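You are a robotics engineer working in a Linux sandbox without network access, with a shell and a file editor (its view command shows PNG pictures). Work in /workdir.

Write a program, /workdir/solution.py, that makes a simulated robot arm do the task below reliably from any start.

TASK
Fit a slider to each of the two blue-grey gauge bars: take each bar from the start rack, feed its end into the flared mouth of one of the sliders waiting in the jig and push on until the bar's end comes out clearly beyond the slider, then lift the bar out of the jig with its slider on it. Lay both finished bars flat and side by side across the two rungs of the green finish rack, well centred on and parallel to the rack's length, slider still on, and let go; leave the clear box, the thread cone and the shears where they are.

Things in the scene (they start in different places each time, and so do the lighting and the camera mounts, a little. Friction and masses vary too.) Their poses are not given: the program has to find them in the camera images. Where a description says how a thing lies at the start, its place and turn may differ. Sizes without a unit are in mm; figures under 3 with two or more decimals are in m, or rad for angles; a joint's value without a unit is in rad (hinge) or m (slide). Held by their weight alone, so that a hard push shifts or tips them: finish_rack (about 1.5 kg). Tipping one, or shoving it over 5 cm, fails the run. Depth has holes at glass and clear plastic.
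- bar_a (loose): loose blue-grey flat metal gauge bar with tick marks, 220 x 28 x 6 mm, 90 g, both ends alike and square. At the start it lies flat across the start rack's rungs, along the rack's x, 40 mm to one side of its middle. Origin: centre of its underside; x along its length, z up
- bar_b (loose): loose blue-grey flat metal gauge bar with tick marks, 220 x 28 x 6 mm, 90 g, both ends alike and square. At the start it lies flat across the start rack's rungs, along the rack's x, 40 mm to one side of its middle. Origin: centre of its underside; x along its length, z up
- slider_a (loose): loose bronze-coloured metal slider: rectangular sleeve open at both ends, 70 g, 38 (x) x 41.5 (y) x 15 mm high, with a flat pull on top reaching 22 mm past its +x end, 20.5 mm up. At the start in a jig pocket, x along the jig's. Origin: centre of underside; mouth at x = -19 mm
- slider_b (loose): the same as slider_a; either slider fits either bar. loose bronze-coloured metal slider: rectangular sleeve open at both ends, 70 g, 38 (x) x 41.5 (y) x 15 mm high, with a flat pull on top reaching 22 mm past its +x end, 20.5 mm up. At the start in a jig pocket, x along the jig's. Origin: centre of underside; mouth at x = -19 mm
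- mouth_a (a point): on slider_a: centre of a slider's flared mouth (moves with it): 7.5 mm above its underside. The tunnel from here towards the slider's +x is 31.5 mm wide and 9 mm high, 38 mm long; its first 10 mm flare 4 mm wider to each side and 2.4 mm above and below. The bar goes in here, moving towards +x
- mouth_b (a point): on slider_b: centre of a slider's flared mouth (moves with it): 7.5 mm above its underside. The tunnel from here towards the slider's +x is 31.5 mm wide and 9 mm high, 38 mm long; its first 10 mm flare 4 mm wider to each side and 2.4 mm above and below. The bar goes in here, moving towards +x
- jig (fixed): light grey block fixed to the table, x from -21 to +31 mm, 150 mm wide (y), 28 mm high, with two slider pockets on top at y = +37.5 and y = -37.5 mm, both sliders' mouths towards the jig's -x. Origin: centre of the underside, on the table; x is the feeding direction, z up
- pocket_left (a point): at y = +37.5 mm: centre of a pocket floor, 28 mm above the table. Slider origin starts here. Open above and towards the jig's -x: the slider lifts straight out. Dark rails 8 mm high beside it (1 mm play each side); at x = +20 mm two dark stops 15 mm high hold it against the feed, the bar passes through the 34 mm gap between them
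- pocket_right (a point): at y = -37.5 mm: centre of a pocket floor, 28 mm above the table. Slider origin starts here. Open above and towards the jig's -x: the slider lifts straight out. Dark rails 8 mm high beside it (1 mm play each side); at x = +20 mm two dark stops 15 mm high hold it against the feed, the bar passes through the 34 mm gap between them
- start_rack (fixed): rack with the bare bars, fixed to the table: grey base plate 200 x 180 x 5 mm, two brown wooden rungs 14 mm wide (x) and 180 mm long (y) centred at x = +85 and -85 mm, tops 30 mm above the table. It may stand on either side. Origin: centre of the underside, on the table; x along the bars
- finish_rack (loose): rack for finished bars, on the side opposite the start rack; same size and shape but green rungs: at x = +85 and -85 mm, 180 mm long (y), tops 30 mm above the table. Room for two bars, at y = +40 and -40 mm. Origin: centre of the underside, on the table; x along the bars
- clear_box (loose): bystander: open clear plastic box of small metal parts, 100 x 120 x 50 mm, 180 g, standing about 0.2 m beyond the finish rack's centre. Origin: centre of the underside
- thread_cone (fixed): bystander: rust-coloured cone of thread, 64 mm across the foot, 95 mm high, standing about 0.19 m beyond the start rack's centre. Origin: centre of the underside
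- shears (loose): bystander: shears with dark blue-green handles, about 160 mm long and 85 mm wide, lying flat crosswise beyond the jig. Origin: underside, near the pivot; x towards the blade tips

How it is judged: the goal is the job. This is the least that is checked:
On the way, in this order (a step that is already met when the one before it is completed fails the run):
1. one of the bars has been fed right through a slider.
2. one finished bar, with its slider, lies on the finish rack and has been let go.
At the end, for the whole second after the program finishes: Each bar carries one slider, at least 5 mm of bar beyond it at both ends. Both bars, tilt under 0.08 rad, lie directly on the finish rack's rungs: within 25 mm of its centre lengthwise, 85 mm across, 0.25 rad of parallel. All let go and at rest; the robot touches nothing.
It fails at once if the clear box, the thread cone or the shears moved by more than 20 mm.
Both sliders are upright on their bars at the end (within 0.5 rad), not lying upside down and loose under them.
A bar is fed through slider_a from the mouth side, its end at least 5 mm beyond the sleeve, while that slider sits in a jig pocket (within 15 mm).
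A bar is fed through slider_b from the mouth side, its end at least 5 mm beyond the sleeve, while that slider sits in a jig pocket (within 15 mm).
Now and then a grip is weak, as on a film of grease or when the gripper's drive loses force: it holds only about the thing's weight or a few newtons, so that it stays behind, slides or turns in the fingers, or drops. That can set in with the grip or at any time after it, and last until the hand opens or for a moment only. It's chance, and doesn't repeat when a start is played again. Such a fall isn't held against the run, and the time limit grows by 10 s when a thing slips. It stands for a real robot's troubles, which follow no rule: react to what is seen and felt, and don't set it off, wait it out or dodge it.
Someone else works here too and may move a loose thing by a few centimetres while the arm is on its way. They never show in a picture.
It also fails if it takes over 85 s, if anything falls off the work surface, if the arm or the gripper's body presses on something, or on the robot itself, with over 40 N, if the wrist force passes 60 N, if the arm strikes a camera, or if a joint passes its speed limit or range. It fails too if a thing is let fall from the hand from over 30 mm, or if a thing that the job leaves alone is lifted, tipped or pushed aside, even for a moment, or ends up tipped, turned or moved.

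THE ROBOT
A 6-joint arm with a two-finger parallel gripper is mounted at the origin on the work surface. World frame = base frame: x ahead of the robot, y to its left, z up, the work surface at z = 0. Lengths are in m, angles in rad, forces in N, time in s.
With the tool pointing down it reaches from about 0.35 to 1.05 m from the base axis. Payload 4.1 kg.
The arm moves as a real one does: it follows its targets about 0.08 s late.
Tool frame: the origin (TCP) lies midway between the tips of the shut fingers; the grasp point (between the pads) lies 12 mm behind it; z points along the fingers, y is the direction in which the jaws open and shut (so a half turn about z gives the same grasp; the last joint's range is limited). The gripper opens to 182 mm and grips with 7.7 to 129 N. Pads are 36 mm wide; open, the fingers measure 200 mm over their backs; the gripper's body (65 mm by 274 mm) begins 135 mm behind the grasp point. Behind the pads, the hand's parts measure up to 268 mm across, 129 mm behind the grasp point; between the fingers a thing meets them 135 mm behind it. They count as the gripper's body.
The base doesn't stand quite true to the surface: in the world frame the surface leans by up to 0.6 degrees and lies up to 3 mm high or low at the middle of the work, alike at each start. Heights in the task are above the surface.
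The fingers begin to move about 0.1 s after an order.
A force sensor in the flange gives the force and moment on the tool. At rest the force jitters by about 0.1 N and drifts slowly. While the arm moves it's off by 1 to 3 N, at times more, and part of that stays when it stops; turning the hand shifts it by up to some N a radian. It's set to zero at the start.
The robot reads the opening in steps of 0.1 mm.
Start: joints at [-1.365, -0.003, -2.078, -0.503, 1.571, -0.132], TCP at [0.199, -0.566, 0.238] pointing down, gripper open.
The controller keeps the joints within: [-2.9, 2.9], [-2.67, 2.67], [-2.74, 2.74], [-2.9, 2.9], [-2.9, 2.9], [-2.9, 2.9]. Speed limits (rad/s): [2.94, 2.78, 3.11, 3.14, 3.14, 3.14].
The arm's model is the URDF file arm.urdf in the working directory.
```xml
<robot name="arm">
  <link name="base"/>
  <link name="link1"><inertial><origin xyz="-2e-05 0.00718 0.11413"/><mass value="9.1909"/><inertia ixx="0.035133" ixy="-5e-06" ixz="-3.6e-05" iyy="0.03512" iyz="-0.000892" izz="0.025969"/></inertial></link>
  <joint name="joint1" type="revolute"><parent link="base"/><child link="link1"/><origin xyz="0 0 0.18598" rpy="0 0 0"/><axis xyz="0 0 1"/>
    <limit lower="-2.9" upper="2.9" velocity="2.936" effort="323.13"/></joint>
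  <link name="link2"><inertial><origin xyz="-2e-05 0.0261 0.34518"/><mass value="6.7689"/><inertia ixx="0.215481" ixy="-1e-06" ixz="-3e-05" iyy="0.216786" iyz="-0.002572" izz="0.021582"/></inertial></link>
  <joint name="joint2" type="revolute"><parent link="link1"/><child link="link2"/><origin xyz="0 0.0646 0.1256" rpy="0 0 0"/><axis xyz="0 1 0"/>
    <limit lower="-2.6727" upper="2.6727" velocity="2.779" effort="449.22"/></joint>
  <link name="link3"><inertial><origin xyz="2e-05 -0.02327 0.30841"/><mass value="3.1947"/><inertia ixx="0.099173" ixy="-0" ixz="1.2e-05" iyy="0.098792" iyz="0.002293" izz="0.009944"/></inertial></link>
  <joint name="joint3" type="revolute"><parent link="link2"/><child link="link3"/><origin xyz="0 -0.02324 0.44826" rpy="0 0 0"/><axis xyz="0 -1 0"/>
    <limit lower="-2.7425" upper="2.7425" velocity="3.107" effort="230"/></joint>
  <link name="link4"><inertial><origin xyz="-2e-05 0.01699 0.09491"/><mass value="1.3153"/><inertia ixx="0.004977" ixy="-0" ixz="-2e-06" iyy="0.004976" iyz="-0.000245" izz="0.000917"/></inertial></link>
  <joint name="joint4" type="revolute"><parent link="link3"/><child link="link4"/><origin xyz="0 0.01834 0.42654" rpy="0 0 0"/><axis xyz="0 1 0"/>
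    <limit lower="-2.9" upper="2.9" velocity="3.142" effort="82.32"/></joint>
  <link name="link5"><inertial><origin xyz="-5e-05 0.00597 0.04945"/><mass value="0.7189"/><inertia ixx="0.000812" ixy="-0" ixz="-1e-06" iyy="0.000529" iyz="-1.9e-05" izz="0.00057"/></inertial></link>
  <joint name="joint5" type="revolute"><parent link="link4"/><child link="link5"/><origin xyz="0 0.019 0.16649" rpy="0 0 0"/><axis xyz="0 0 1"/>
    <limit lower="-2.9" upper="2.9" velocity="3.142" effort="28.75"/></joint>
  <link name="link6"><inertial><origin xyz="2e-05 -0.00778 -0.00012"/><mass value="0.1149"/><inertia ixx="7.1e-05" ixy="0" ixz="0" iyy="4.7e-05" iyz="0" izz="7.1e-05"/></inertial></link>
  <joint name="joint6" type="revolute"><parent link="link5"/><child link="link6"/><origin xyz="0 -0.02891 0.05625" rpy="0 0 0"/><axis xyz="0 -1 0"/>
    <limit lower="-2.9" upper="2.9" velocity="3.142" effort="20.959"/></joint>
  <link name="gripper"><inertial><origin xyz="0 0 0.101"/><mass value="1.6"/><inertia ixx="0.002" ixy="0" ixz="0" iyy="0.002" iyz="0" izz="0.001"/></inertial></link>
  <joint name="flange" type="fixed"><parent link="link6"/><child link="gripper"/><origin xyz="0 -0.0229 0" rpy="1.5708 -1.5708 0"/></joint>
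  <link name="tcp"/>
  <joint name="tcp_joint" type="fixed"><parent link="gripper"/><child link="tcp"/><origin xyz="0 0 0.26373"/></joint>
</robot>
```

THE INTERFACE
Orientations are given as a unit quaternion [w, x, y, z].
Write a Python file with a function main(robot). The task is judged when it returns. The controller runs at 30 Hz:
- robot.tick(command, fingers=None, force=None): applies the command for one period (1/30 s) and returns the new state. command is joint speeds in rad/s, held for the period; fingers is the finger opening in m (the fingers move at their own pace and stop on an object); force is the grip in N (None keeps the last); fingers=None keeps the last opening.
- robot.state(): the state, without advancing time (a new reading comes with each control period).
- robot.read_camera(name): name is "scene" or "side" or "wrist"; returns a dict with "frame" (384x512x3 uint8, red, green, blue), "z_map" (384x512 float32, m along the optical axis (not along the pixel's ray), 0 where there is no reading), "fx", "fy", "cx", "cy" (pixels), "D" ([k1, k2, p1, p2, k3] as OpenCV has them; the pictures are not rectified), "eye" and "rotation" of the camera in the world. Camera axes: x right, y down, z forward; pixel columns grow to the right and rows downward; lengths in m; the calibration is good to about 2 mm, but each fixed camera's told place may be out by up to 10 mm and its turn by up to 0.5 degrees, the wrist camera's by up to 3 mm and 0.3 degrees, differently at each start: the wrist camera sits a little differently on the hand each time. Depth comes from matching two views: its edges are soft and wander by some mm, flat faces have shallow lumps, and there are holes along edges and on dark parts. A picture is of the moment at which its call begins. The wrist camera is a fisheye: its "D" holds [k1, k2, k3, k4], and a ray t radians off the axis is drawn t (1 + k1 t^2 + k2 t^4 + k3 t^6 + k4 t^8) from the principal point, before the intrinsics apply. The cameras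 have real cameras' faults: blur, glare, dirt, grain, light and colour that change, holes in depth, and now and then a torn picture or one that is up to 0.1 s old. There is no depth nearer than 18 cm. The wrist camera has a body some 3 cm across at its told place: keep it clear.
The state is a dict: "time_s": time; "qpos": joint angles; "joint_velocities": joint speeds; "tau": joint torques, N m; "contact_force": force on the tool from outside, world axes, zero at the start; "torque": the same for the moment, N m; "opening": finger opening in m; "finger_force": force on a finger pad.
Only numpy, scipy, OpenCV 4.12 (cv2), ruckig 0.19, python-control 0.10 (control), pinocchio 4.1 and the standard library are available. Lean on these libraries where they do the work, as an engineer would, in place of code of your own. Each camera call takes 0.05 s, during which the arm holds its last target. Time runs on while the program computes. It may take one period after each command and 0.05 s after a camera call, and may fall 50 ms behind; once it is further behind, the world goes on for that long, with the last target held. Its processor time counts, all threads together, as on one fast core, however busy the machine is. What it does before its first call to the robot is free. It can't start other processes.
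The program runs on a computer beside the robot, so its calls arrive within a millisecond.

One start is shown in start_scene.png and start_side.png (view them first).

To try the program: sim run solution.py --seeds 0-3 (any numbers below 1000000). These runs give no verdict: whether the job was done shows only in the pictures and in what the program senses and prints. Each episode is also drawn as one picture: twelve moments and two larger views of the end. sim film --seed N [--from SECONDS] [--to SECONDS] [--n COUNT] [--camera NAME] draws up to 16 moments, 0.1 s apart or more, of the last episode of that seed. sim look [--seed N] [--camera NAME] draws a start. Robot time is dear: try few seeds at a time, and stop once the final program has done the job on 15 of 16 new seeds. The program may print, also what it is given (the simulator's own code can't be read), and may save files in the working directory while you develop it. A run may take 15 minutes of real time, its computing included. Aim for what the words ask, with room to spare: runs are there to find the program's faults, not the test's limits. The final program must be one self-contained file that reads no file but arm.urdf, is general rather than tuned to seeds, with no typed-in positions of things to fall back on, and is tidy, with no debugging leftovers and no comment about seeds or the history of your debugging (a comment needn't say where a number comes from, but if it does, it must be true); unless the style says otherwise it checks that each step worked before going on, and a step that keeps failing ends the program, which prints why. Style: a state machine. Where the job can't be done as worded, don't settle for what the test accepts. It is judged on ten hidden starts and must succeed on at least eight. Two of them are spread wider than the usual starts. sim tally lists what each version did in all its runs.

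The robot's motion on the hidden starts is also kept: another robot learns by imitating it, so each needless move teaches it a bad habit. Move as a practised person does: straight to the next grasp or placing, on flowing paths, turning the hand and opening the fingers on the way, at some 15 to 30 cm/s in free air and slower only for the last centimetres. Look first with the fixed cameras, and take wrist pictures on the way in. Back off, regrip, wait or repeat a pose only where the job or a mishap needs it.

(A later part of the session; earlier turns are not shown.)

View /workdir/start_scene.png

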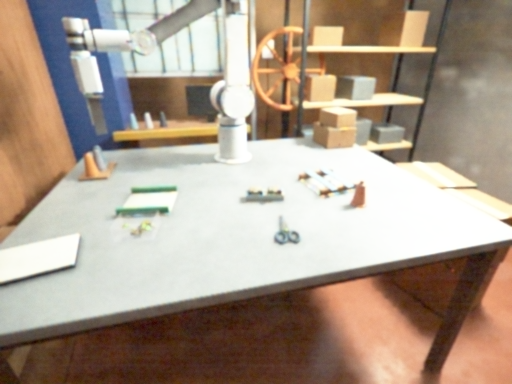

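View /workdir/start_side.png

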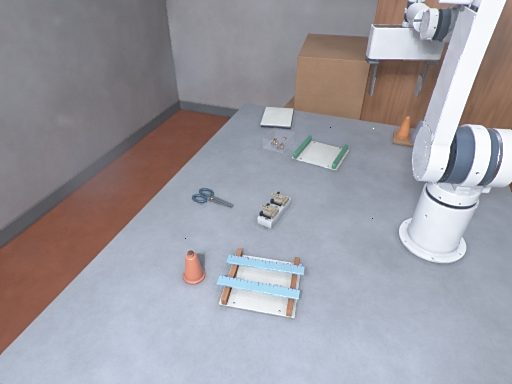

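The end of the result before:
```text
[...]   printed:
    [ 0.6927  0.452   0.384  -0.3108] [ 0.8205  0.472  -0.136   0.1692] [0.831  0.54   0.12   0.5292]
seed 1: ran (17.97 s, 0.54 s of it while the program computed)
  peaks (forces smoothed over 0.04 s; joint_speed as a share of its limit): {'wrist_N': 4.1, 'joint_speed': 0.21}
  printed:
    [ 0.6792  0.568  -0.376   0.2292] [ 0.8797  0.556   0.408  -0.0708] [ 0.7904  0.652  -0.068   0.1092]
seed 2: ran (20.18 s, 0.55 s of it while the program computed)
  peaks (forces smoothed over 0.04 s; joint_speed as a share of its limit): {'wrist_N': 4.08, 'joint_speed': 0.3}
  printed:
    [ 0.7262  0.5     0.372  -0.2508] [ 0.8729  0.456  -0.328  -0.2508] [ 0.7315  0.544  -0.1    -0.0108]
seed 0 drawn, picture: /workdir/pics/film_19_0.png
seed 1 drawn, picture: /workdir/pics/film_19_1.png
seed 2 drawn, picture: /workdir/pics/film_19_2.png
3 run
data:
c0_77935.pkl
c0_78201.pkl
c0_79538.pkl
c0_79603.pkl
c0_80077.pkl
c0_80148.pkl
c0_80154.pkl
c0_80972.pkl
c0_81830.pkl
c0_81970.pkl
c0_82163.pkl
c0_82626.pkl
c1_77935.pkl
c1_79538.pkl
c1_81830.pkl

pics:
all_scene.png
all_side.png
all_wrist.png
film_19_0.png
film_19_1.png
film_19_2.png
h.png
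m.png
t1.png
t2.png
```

```bash
cd /workdir; cat > dev/v3.py <<'E'
from common import *
fs=sorted(glob.glob('data/c1_*.pkl'))
for k,f in enumerate(fs):
    o=pickle.load(open(f,'rb'));ims=[]
    for d in o['pics']:
        p,R=fk(d['state']['qpos']);print(d['tag'],p,R.T@(d['eye']-p),d['state']['opening'],d['state']['finger_force'],d['state']['contact_force'],d['state']['torque'])
        if 'mov' in d['tag']:continue
        im=cv2.resize(d['frame'][70:240,160:340,::-1],None,fx=2.8,fy=2.8,interpolation=cv2.INTER_CUBIC);cv2.putText(im,d['tag'],(5,20),0,.7,(0,0,255),2);ims.append(im)
    ims+= [ims[0]*0]*(12-len(ims))
    cv2.imwrite(f'pics/w{k}.png',np.vstack([np.hstack(ims[i:i+4]) for i in(0,4,8)]))
E
python3 dev/v3.py
```

View /workdir/pics/w0.png

View /workdir/pics/film_19_0.png

```text
bar130 [0.4353 0.3471 0.1295] [ 0.0673  0.0116 -0.2434] 0.059944 0.0 [-4.5332 -1.5108  0.211 ] [-0.0557  0.1465  0.0321]
bar60 [0.4366 0.3479 0.0609] [ 0.0673  0.0116 -0.2434] 0.059944 0.0 [-3.9225 -0.8457 -0.1155] [-0.0439  0.1387  0.0356]
bar25 [0.4346 0.3478 0.0243] [ 0.0673  0.0116 -0.2434] 0.059944 0.0 [-4.1561 -0.808  -0.0863] [-0.0323  0.1397  0.0298]
gripped [0.4351 0.3481 0.0255] [ 0.0673  0.0116 -0.2434] 0.027729999999999998 39.968746304512024 [-3.886  -0.698  -0.8078] [-0.0452  0.1491  0.0288]
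lifted [0.4351 0.3482 0.0917] [ 0.0673  0.0116 -0.2434] 0.027729999999999998 39.968225955963135 [-4.4932 -0.9026 -0.4355] [-0.0493  0.1659  0.0289]
jig90_mov [0.433  0.326  0.0894] [ 0.0673  0.0116 -0.2434] 0.027729999999999998 39.96602654457092 [-5.4628  0.0346 -3.0136] [0.089  0.2214 0.0233]
jig90_mov [0.4283 0.2125 0.0899] [ 0.0673  0.0116 -0.2434] 0.027729999999999998 39.96603012084961 [-5.8953 -1.1276 -0.9073] [-0.1037  0.1886  0.0422]
jig90_mov [0.4266 0.092  0.0919] [ 0.0673  0.0116 -0.2434] 0.027729999999999998 39.965890645980835 [-4.4682 -4.4763 -0.7397] [-0.1464  0.2052  0.0556]
jig90_mov [0.4235 0.0073 0.0928] [ 0.0673  0.0116 -0.2434] 0.027729999999999998 39.966081976890564 [-6.2886 -5.5822 -2.1911] [-0.3491  0.2312  0.0749]
jig90 [0.4179 0.005  0.0909] [ 0.0673  0.0116 -0.2434] 0.027729999999999998 39.9683940410614 [-5.926  -4.501  -1.3401] [-0.1857  0.2169  0.0687]
jig50 [0.4163 0.0042 0.0498] [ 0.0673  0.0116 -0.2434] 0.027729999999999998 39.968127608299255 [-6.3626 -4.2541 -0.5511] [-0.1843  0.2151  0.0664]
jig32 [0.4171 0.004  0.032 ] [ 0.0673  0.0116 -0.2434] 0.027729999999999998 39.968188405036926 [-5.9197 -4.4907 -0.7789] [-0.1902  0.2075  0.0643]
jigover [0.5168 0.0617 0.0898] [ 0.0673  0.0116 -0.2434] 0.027729999999999998 39.96809363365173 [-6.0472 -5.2235 -1.3622] [-0.2015  0.2117  0.061 ]
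fin90_mov [0.5079 0.0423 0.0913] [ 0.0673  0.0116 -0.2434] 0.027729999999999998 39.96717095375061 [-5.6784 -2.1474 -1.8798] [0.0076 0.2409 0.0633]
fin90_mov [ 0.4925 -0.0723  0.0904] [ 0.0673  0.0116 -0.2434] 0.027729999999999998 39.96803820133209 [-6.3287 -4.4778 -0.3289] [-0.1453  0.1587  0.0573]
fin90_mov [ 0.4745 -0.1655  0.0893] [ 0.0673  0.0116 -0.2434] 0.027729999999999998 39.96789515018463 [-5.0251 -4.6023 -0.8711] [-0.2733  0.2153  0.0482]
fin90 [ 0.4742 -0.1756  0.0904] [ 0.0673  0.0116 -0.2434] 0.027729999999999998 39.968740940093994 [-5.9994 -2.9078 -1.3699] [-0.1276  0.2062  0.0516]
fin40 [ 0.4748 -0.1773  0.0399] [ 0.0673  0.0116 -0.2434] 0.027729999999999998 39.96845841407776 [-5.3222 -3.5598 -0.9578] [-0.1371  0.2144  0.0545]
bar130 [ 0.5544 -0.3379  0.1311] [ 0.0673  0.0116 -0.2434] 0.059944 0.0 [ 0.8659  4.8218 -0.1731] [0.0029 0.0058 0.0773]
bar60 [ 0.555  -0.3383  0.0594] [ 0.0673  0.0116 -0.2434] 0.059944 0.0 [1.1137 4.5253 0.0333] [ 0.005  -0.0039  0.0787]
bar25 [ 0.5536 -0.3372  0.023 ] [ 0.0673  0.0116 -0.2434] 0.059944 0.0 [0.8158 4.9706 0.4065] [ 0.0091 -0.0029  0.0809]
gripped [ 0.5544 -0.3379  0.0253] [ 0.0673  0.0116 -0.2434] 0.027729999999999998 39.809582233428955 [ 0.4469  5.1151 -0.5955] [0.0122 0.0164 0.0696]
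lifted [ 0.555  -0.3383  0.0925] [ 0.0673  0.0116 -0.2434] 0.027729999999999998 39.81058180332184 [ 1.2261  5.4665 -1.2173] [0.0113 0.0286 0.0779]
jig90_mov [ 0.5391 -0.3196  0.0886] [ 0.0673  0.0116 -0.2434] 0.027729999999999998 39.80949103832245 [-0.3631  1.725  -0.6801] [-0.2044  0.0848  0.0644]
jig90_mov [ 0.5188 -0.205   0.09  ] [ 0.0673  0.0116 -0.2434] 0.027729999999999998 39.810224175453186 [1.1819 2.1151 1.0781] [0.0109 0.0087 0.0777]
jig90_mov [ 0.4984 -0.0877  0.0902] [ 0.0673  0.0116 -0.2434] 0.027729999999999998 39.810755252838135 [ 1.1701  6.6696 -2.5687] [0.1656 0.0158 0.0745]
jig90 [ 0.4841 -0.0491  0.0907] [ 0.0673  0.0116 -0.2434] 0.027729999999999998 39.809664487838745 [ 0.9989  3.8925 -0.9077] [0.0068 0.002  0.0687]
jig50 [ 0.4846 -0.0492  0.0501] [ 0.0673  0.0116 -0.2434] 0.027729999999999998 39.81017589569092 [ 1.239   4.4009 -0.468 ] [-0.0008  0.0049  0.0796]
jig32 [ 0.4831 -0.0479  0.0304] [ 0.0673  0.0116 -0.2434] 0.027729999999999998 39.81080710887909 [ 1.4476  4.3912 -0.6137] [-0.0023 -0.0085  0.0824]
jigover [ 0.5991 -0.0366  0.0898] [ 0.0673  0.0115 -0.2434] 0.027729999999999998 39.81089651584625 [ 0.816   4.4798 -0.8709] [-0.0033  0.0174  0.0693]
fin90_mov [ 0.5939 -0.0116  0.0913] [ 0.0673  0.0116 -0.2434] 0.027729999999999998 39.8094516992569 [ 1.9227  3.1755 -1.9112] [-0.1669  0.0436  0.0657]
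fin90_mov [0.5809 0.1018 0.0904] [ 0.0673  0.0116 -0.2434] 0.027729999999999998 39.81087148189545 [2.1903 3.1036 0.027 ] [ 0.02   -0.05    0.0658]
fin90_mov [0.5727 0.2214 0.0918] [ 0.0673  0.0116 -0.2434] 0.027729999999999998 39.810487031936646 [0.4001 3.2315 1.3747] [0.0031 0.0182 0.0625]
fin90_mov [0.5643 0.3411 0.0918] [ 0.0673  0.0116 -0.2434] 0.027729999999999998 39.81024920940399 [ 2.6354  3.8382 -1.2248] [0.0028 0.0133 0.0631]
fin90_mov [0.556  0.4396 0.0915] [ 0.0673  0.0116 -0.2434] 0.027729999999999998 39.81111824512482 [ 1.0248  4.7393 -0.8962] [0.1768 0.0163 0.0652]
fin90 [0.5542 0.4484 0.091 ] [ 0.0673  0.0116 -0.2434] 0.027729999999999998 39.81015622615814 [ 1.4526  3.2637 -1.3464] [0.0056 0.0138 0.0532]
fin40 [0.5541 0.4483 0.0385] [ 0.0673  0.0116 -0.2434] 0.027729999999999998 39.81033146381378 [ 1.3455  3.6836 -0.6596] [-0.003  -0.009   0.0655]
bar130 [0.4853 0.3343 0.1293] [ 0.0673  0.0116 -0.2434] 0.059944 0.0 [0.0113 0.8877 0.0799] [-0.0232 -0.0003 -0.0038]
bar60 [0.4868 0.3351 0.0611] [ 0.0673  0.0115 -0.2434] 0.059944 0.0 [0.3686 0.9925 0.1411] [-0.0217  0.0155  0.0047]
bar25 [0.4849 0.3341 0.0237] [ 0.0673  0.0115 -0.2434] 0.059944 0.0 [-0.3195  0.6719  0.1314] [-0.0293 -0.0044 -0.0037]
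gripped [0.4857 0.3345 0.0255] [ 0.0673  0.0116 -0.2434] 0.027729999999999998 40.00028192996979 [-0.0843  0.3133 -1.3472] [-0.0206 -0.0087 -0.0079]
lifted [0.4854 0.3354 0.0921] [ 0.0673  0.0116 -0.2434] 0.027729999999999998 39.99936819076538 [ 0.0217  0.6251 -1.1824] [-0.0164 -0.0098 -0.0017]
jig90_mov [0.471  0.3137 0.0889] [ 0.0673  0.0116 -0.2434] 0.027729999999999998 40.000659227371216 [ 1.0815  1.8165 -0.7137] [0.1226 0.0334 0.0011]
jig90_mov [0.4493 0.1995 0.0899] [ 0.0673  0.0116 -0.2434] 0.027729999999999998 39.999985098838806 [ 0.4955  0.4455 -0.5327] [-0.0274 -0.0064  0.0009]
jig90_mov [0.4295 0.0794 0.0915] [ 0.0673  0.0116 -0.2434] 0.027729999999999998 39.999666810035706 [ 0.8201  1.9052 -1.7688] [-0.0303  0.0162 -0.0077]
jig90_mov [ 0.409  -0.0418  0.0927] [ 0.0673  0.0116 -0.2434] 0.027729999999999998 39.99980628490448 [-1.4216  0.7988  0.5178] [-0.0296  0.0207 -0.0029]
jig90_mov [ 0.3867 -0.1318  0.0926] [ 0.0673  0.0116 -0.2434] 0.027729999999999998 39.998937249183655 [ 0.0717 -0.1191 -2.0555] [-0.1968  0.0562 -0.0078]
jig90 [ 0.3799 -0.1357  0.091 ] [ 0.0673  0.0116 -0.2434] 0.027729999999999998 40.00004053115845 [ 0.3257  1.2705 -0.4874] [-0.0312  0.0099  0.0062]
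jig50 [ 0.3782 -0.1355  0.0496] [ 0.0673  0.0116 -0.2434] 0.027729999999999998 39.99958634376526 [-0.0529  0.6721 -0.9096] [-0.0251 -0.0049 -0.01  ]
jig32 [ 0.3794 -0.1363  0.0324] [ 0.0673  0.0116 -0.2434] 0.027729999999999998 40.000521540641785 [ 0.3376  1.4483 -1.3696] [-0.0172  0.0022 -0.0024]
jigover [ 0.4941 -0.1378  0.0899] [ 0.0673  0.0116 -0.2434] 0.027729999999999998 40.00010311603546 [-0.6607  1.1562 -0.5765] [-0.0272  0.0003 -0.0066]
fin90_mov [ 0.4873 -0.1592  0.0931] [ 0.0673  0.0116 -0.2434] 0.027729999999999998 40.00013709068298 [ 1.3473  1.7404 -1.5231] [ 0.1042 -0.0787 -0.0003]
fin90_mov [ 0.4636 -0.2714  0.0914] [ 0.0673  0.0116 -0.2434] 0.027729999999999998 39.99928414821625 [ 0.936   0.6913 -0.6223] [-0.0189  0.0134 -0.0027]
fin90_mov [ 0.4451 -0.3607  0.091 ] [ 0.0673  0.0116 -0.2433] 0.027729999999999998 39.99955594539642 [-0.2303  0.0331 -1.2162] [-0.1941  0.0217 -0.0084]
fin90 [ 0.4413 -0.3653  0.0907] [ 0.0673  0.0116 -0.2434] 0.027729999999999998 39.99947726726532 [ 0.588   0.7662 -1.2291] [-0.0177 -0.0006 -0.0094]
fin40 [ 0.4417 -0.3658  0.039 ] [ 0.0673  0.0116 -0.2434] 0.027729999999999998 39.99973118305206 [ 0.4245  1.0136 -0.8004] [-0.0201  0.0058 -0.0096]
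```

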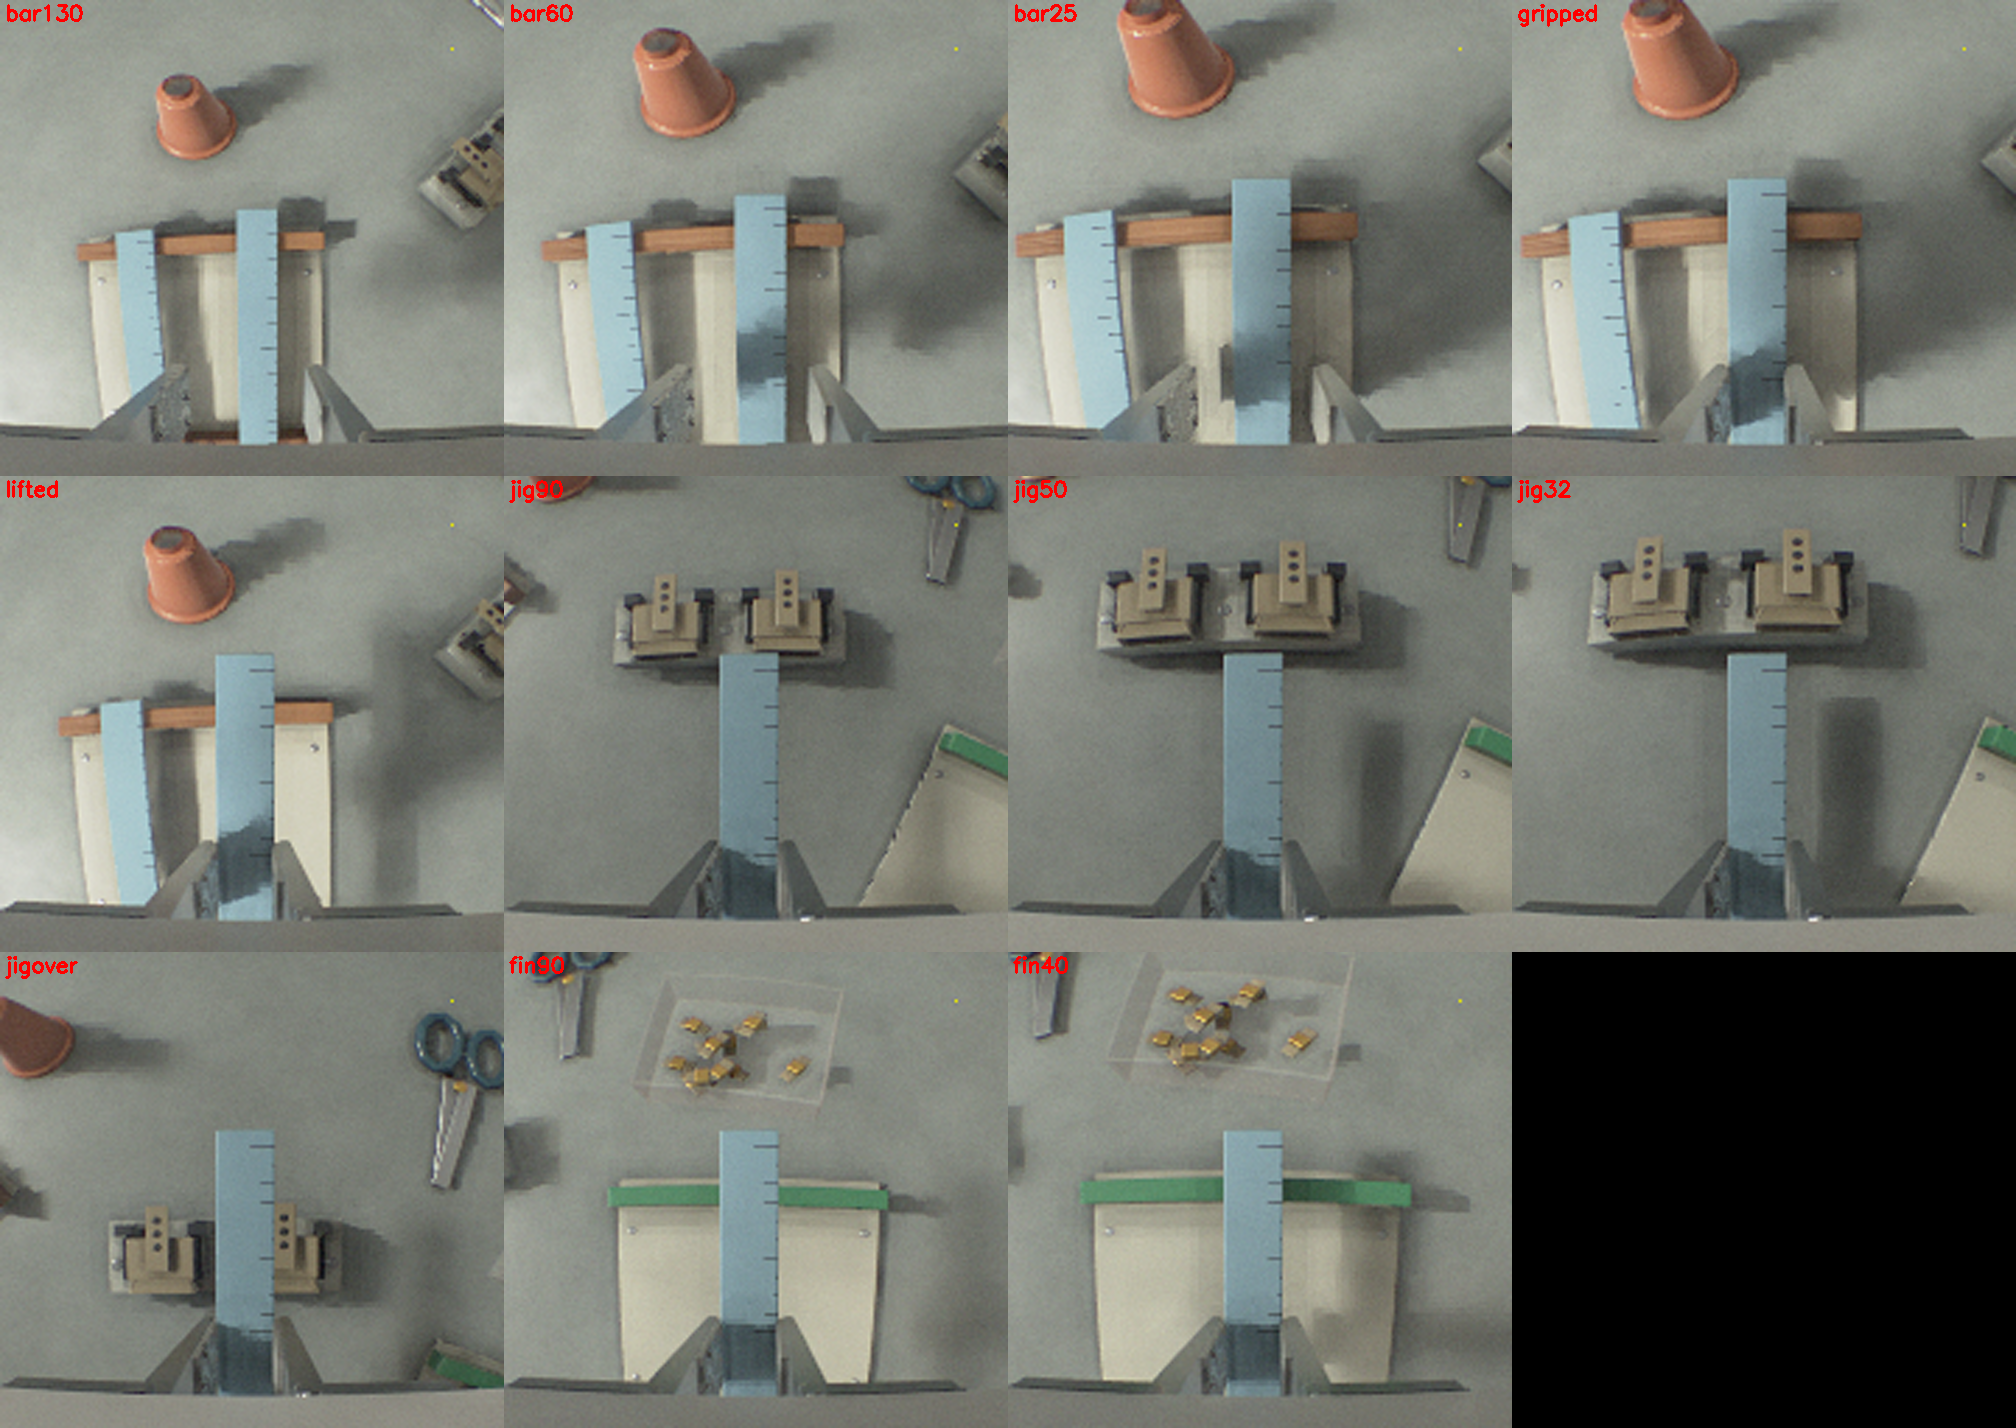

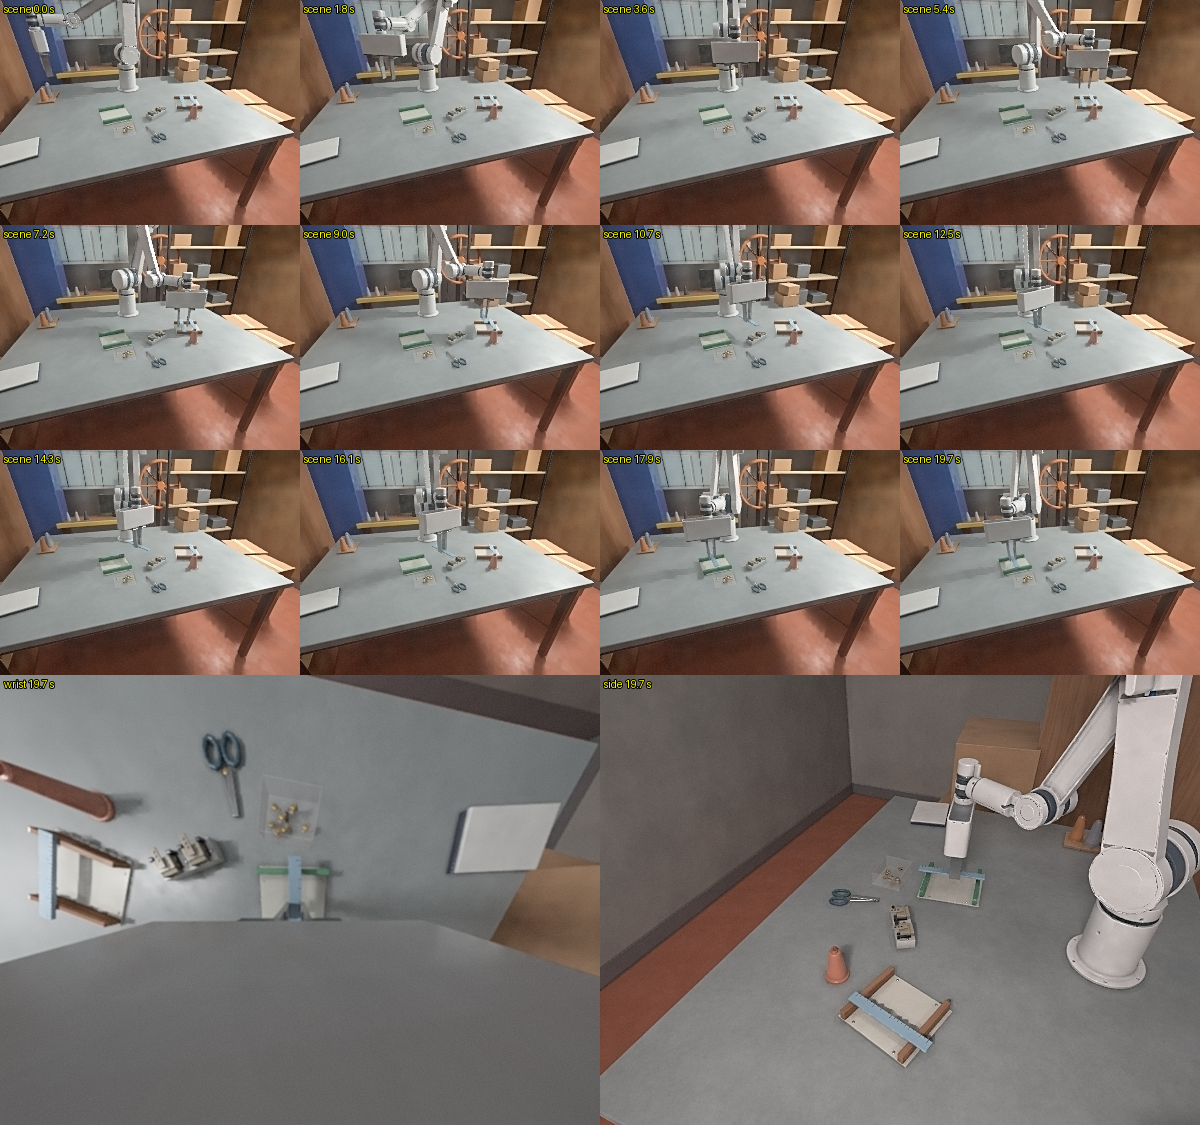

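```bash
cd /workdir; python3 -c "import matplotlib" ; cat > dev/plot.py <<'E'
import numpy as np,cv2
def plot(panels,fn,W=1800,H=220):
    ims=[]
    for name,t,Y in panels:
        Y=np.asarray(Y,float).reshape(len(t),-1);t=np.asarray(t);im=np.full((H,W,3),255,np.uint8);lo,hi=np.nanmin(Y),np.nanmax(Y)+1e-9
        X=((t-t[0])/(t[-1]-t[0])*(W-70)+60)
        for s in np.arange(np.ceil(t[0]),t[-1]):
            x=int((s-t[0])/(t[-1]-t[0])*(W-70)+60);cv2.line(im,(x,0),(x,H),(225,225,225));cv2.putText(im,str(int(s)),(x,H-3),0,.4,(0,0,0))
        for v in np.linspace(lo,hi,5).tolist()+([0] if lo<0<hi else []):
            y=int(H-15-(v-lo)/(hi-lo)*(H-30));cv2.line(im,(60,y),(W,y),(215,215,215) if v else (120,120,120));cv2.putText(im,'%.3g'%v,(0,y+4),0,.4,(0,0,0))
        for k in range(Y.shape[1]):
            cv2.polylines(im,[np.int32(np.c_[X,H-15-(Y[:,k]-lo)/(hi-lo)*(H-30)])],False,[(0,0,220),(0,160,0),(220,0,0),(0,160,200),(200,0,200),(0,0,0)][k%6],1,cv2.LINE_AA)
        cv2.putText(im,name,(70,14),0,.5,(0,0,0));ims.append(im)
    cv2.imwrite(fn,np.vstack(ims))
E
cat > dev/v4.py <<'E'
from common import *
from plot import plot
o=pickle.load(open(sorted(glob.glob('data/c1_*.pkl'))[1],'rb'));L=o['log']
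t=np.array([s['time_s'] for x,q,s in L]);X=np.array([x for x,q,s in L]);Q=np.array([q for x,q,s in L]);Qa=np.array([s['qpos'] for x,q,s in L])
P=np.array([fk(q)[0] for q in Qa]);lag=lambda A:np.stack([np.interp(t-.08,t,A[:,k]) for k in range(A.shape[1])],1)
plot([('x',t,X[:,:3]),('err mm',t,np.clip((P-lag(X)[:,:3])*1e3,-5,5)),('qerr mrad',t,np.clip((Qa-lag(Q))*1e3,-8,8)),('F',t,[s['contact_force'] for x,q,s in L]),('T',t,[s['torque'] for x,q,s in L]),('open',t,[s['opening'] for x,q,s in L]),('ff',t,[s['finger_force'] for x,q,s in L])],'pics/p.png')
E
python3 dev/v4.py
```

View /workdir/pics/p.png

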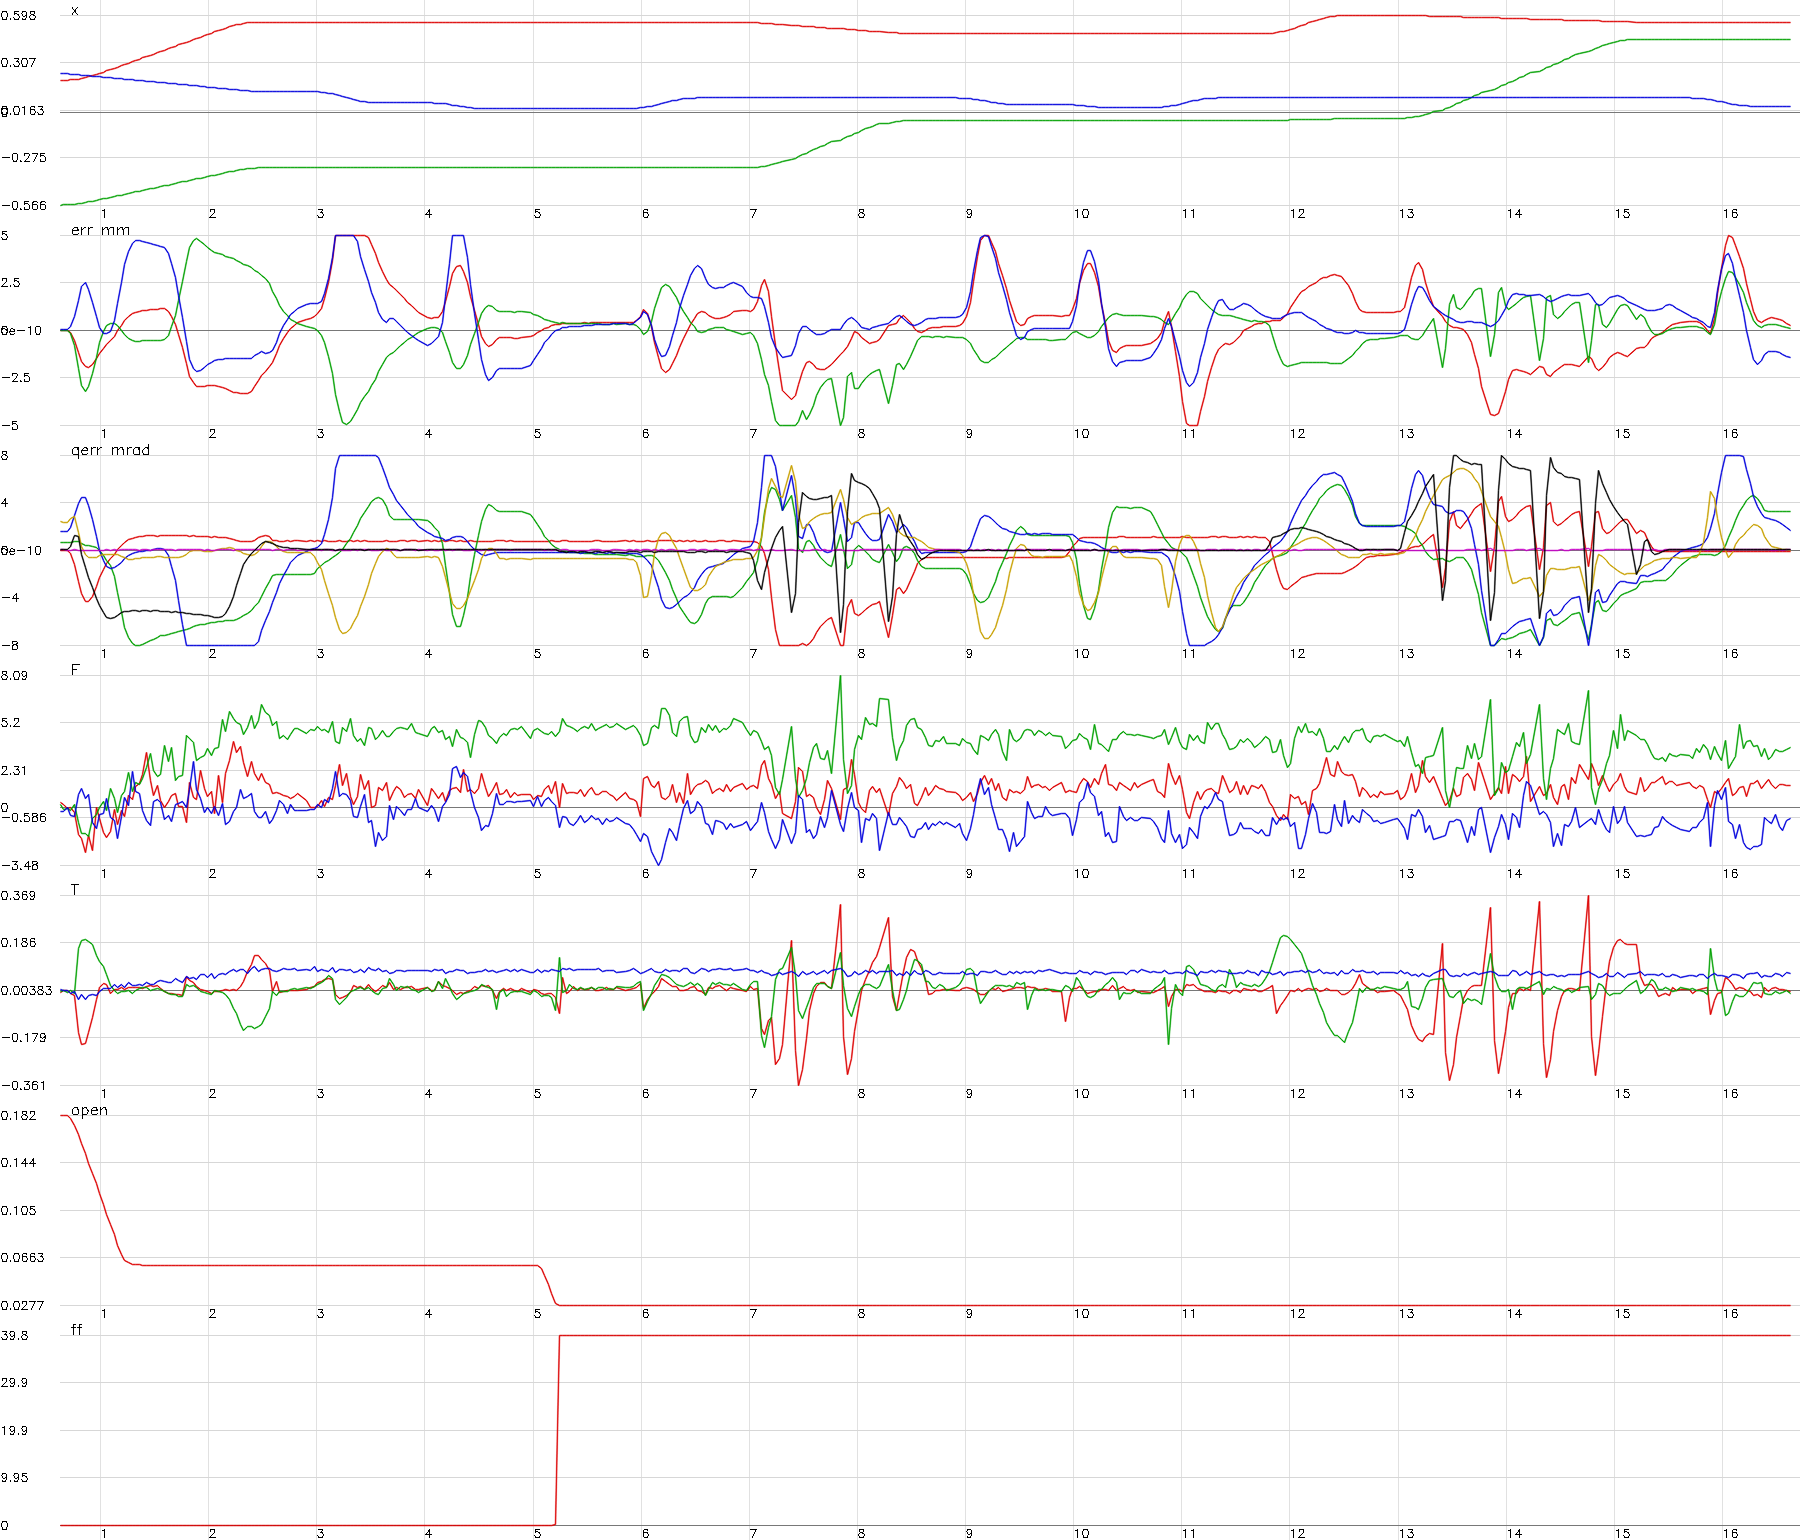

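```bash
cd /workdir; cat > dev/v5.py <<'E'
from common import *
from plot import plot
o=pickle.load(open(sorted(glob.glob('data/c1_*.pkl'))[1],'rb'));L=o['log'][:330]
t=np.array([s['time_s'] for x,q,s in L]);Q=np.array([q for x,q,s in L]);Qa=np.array([s['qpos'] for x,q,s in L]);V=np.array([s['joint_velocities'] for x,q,s in L]);tau=np.array([s['tau'] for x,q,s in L])
g=np.array([pin.computeGeneralizedGravity(M,Dd,q).copy() for q in Qa])
Vc=np.gradient(Q,t,axis=0)
pan=[]
for j in(0,1,2,3):
    lagq=np.interp(t-.08,t,Q[:,j])
    pan+=[(f'j{j+1} vcmd,v, err*20',t,np.c_[Vc[:,j],V[:,j],(Qa[:,j]-lagq)*20]),('tau-g',t,(tau-g)[:,j])]
plot(pan,'pics/p.png',H=190)
for i in range(88,140):print(round(t[i],3),(Q[i,1:4]-Q[88,1:4])*1e3,(Qa[i,1:4]-Q[88,1:4])*1e3,(tau-g)[i,1:4])
E
python3 dev/v5.py
```

View /workdir/pics/p.png

```text
3.608 [0. 0. 0.] [1.1267 7.5042 3.5522] [ -8.0499 -16.0352  -6.0241]
3.642 [ 0.1099 -0.0202 -0.13  ] [2.547  6.2393 1.4814] [ -1.6899 -15.7934  -6.0186]
3.675 [ 0.1103 -0.0202 -0.1305] [2.6418 5.2814 0.2844] [  0.5082 -16.1017  -5.8835]
3.708 [ 0.1103 -0.0202 -0.1305] [ 2.6691  4.632  -0.4773] [ -5.1511 -17.2986  -5.6052]
3.742 [ 0.1103 -0.0202 -0.1305] [ 2.6568  4.1334 -0.7292] [ -9.3159 -17.984   -5.6681]
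3.775 [ 0.1103 -0.0202 -0.1305] [ 2.6784  3.7314 -0.7504] [-12.6286 -18.2213  -5.7616]
3.808 [ 0.1103 -0.0202 -0.1305] [ 2.6895  3.3376 -0.7383] [-15.5606 -18.3024  -5.7105]
3.842 [ 0.1103 -0.0202 -0.1305] [ 2.6596  2.9624 -0.7382] [-18.2969 -18.2399  -5.6528]
3.875 [ 0.1103 -0.0202 -0.1305] [ 2.6813  2.5989 -0.7563] [-20.9488 -18.1542  -5.6272]
3.908 [ 0.1103 -0.0202 -0.1305] [ 2.6639  2.272  -0.7398] [-23.5401 -18.0793  -5.6086]
3.942 [ 0.1103 -0.0202 -0.1305] [ 2.6545  1.9781 -0.7378] [-26.1056 -18.0211  -5.545 ]
4.025 [ 0.1764 -0.0324 -0.2088] [ 2.6379  1.441  -0.7229] [-29.6745 -17.9572  -5.4585]
4.058 [ 0.6395 -0.1172 -0.7566] [ 2.3717  1.2685 -0.7555] [-26.2628 -18.0146  -5.6389]
4.092 [ 1.8973 -0.3459 -2.2432] [ 2.0475  1.1406 -0.7601] [-20.8473 -18.3963  -6.3924]
4.125 [ 4.3511 -0.7852 -5.1363] [ 1.9948  1.0014 -1.1845] [-10.9049 -18.9422  -6.6058]
4.158 [ 8.397  -1.4904 -9.8874] [ 1.963   0.6838 -3.0374] [ 13.5599 -19.1855  -6.6417]
4.192 [ 14.0858  -2.4414 -16.5272] [ 2.0383  0.22   -6.3228] [ 45.6704 -19.6997  -6.7683]
4.225 [ 21.0605  -3.5441 -24.6046] [  3.1941  -0.3382 -11.5449] [ 66.352  -20.945   -6.1993]
4.258 [ 28.9363  -4.7069 -33.6432] [  6.3496  -1.0418 -18.3731] [ 74.4456 -21.9089  -5.835 ]
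4.292 [ 37.3194  -5.8503 -43.1697] [ 11.8158  -1.9795 -26.3276] [ 72.6594 -22.0999  -5.767 ]
4.325 [ 45.805   -6.9108 -52.7159] [ 19.3513  -3.1109 -34.9984] [ 64.2191 -21.5254  -5.8172]
4.358 [ 53.9774  -7.8418 -61.8192] [ 28.4305  -4.3784 -44.0271] [ 51.9351 -20.3386  -5.9947]
4.392 [ 61.4108  -8.613  -70.0238] [ 38.3926  -5.7969 -52.9896] [ 37.972  -18.8947  -6.1055]
4.425 [ 67.6716  -9.2076 -76.8792] [ 48.4814  -7.0781 -61.5686] [ 23.7347 -17.5072  -6.1561]
4.458 [ 72.3275  -9.6175 -81.9451] [ 58.0236  -8.2291 -69.2842] [ 10.039  -16.329   -6.1648]
4.492 [ 75.2593  -9.8618 -85.1211] [ 66.3722  -9.1591 -75.7687] [ -1.9337 -15.4208  -6.1371]
4.525 [ 76.8372  -9.9888 -86.826 ] [ 72.9022  -9.851  -80.6569] [ -9.6795 -14.9203  -6.1907]
4.558 [ 77.479  -10.0395 -87.5186] [ 77.4794 -10.1981 -83.961 ] [-11.417  -14.8775  -6.2047]
4.592 [ 77.606  -10.0495 -87.6555] [ 80.0342 -10.3274 -86.0114] [ -7.4075 -15.2374  -6.204 ]
4.625 [ 77.6067 -10.0496 -87.6563] [ 80.8717 -10.3136 -87.1519] [  0.8553 -14.8816  -6.0787]
4.658 [ 77.6067 -10.0496 -87.6563] [ 80.8557 -10.2615 -87.9365] [ -1.8876 -14.4489  -5.4689]
4.692 [ 77.6067 -10.0496 -87.6563] [ 80.8763 -10.2683 -88.3455] [ -6.7255 -14.0303  -5.6702]
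4.725 [ 77.6067 -10.0496 -87.6563] [ 80.8671 -10.2556 -88.3698] [-10.7165 -13.6465  -5.6542]
4.758 [ 77.6067 -10.0496 -87.6563] [ 80.8643 -10.2879 -88.4162] [-14.2883 -13.2183  -5.6203]
4.792 [ 77.6067 -10.0496 -87.6563] [ 80.8763 -10.2635 -88.378 ] [-17.6109 -12.86    -5.538 ]
4.825 [ 77.6067 -10.0496 -87.6563] [ 80.862  -10.2759 -88.3945] [-20.8616 -12.4424  -5.4992]
4.858 [ 77.6067 -10.0496 -87.6563] [ 80.8616 -10.2833 -88.3974] [-24.0851 -12.0718  -5.4418]
4.892 [ 77.6067 -10.0496 -87.6563] [ 80.8634 -10.2848 -88.4115] [-27.2573 -11.6769  -5.3675]
4.975 [ 77.6067 -10.0496 -87.6563] [ 80.5989 -10.2973 -88.4251] [-28.9387 -10.7139  -5.2108]
5.008 [ 77.6067 -10.0496 -87.6563] [ 80.2264 -10.2796 -88.3928] [-27.1574 -10.3073  -5.1473]
5.042 [ 77.6067 -10.0496 -87.6563] [ 79.7396 -10.2735 -88.4035] [-25.6827  -9.92    -5.0709]
5.075 [ 77.6067 -10.0496 -87.6563] [ 79.2462 -10.2719 -88.39  ] [-24.7029  -9.5626  -5.0171]
5.108 [ 77.6067 -10.0496 -87.6563] [ 78.7721 -10.2673 -88.3956] [-24.0564  -9.1611  -4.9558]
5.142 [ 77.6067 -10.0496 -87.6563] [ 78.3749 -10.2847 -88.3966] [-23.7457  -8.7718  -4.8838]
5.175 [ 77.6067 -10.0496 -87.6563] [ 78.064  -10.2763 -88.4015] [-23.7046  -8.3781  -4.8042]
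5.208 [ 77.6067 -10.0496 -87.6563] [ 77.7849 -10.2606 -88.4024] [-23.7949  -8.0024  -4.7619]
5.242 [ 77.6067 -10.0496 -87.6563] [ 77.6469 -10.2757 -88.373 ] [-24.5866  -7.6255  -4.6724]
5.275 [ 77.6067 -10.0496 -87.6563] [ 77.5183 -10.2865 -88.3851] [-24.8157  -7.2379  -4.6341]
5.308 [ 77.6067 -10.0496 -87.6563] [ 77.4958 -10.2719 -88.3747] [-25.3769  -6.8301  -4.5784]
5.342 [ 77.6067 -10.0496 -87.6563] [ 77.4193 -10.2836 -88.3662] [-25.566   -6.4489  -4.5023]
5.375 [ 77.6067 -10.0496 -87.6563] [ 77.4188 -10.2879 -88.3838] [-25.6415  -6.0323  -4.4441]
5.408 [ 77.6067 -10.0496 -87.6563] [ 77.3768 -10.301  -88.375 ] [-25.7738  -5.6552  -4.3801]
```

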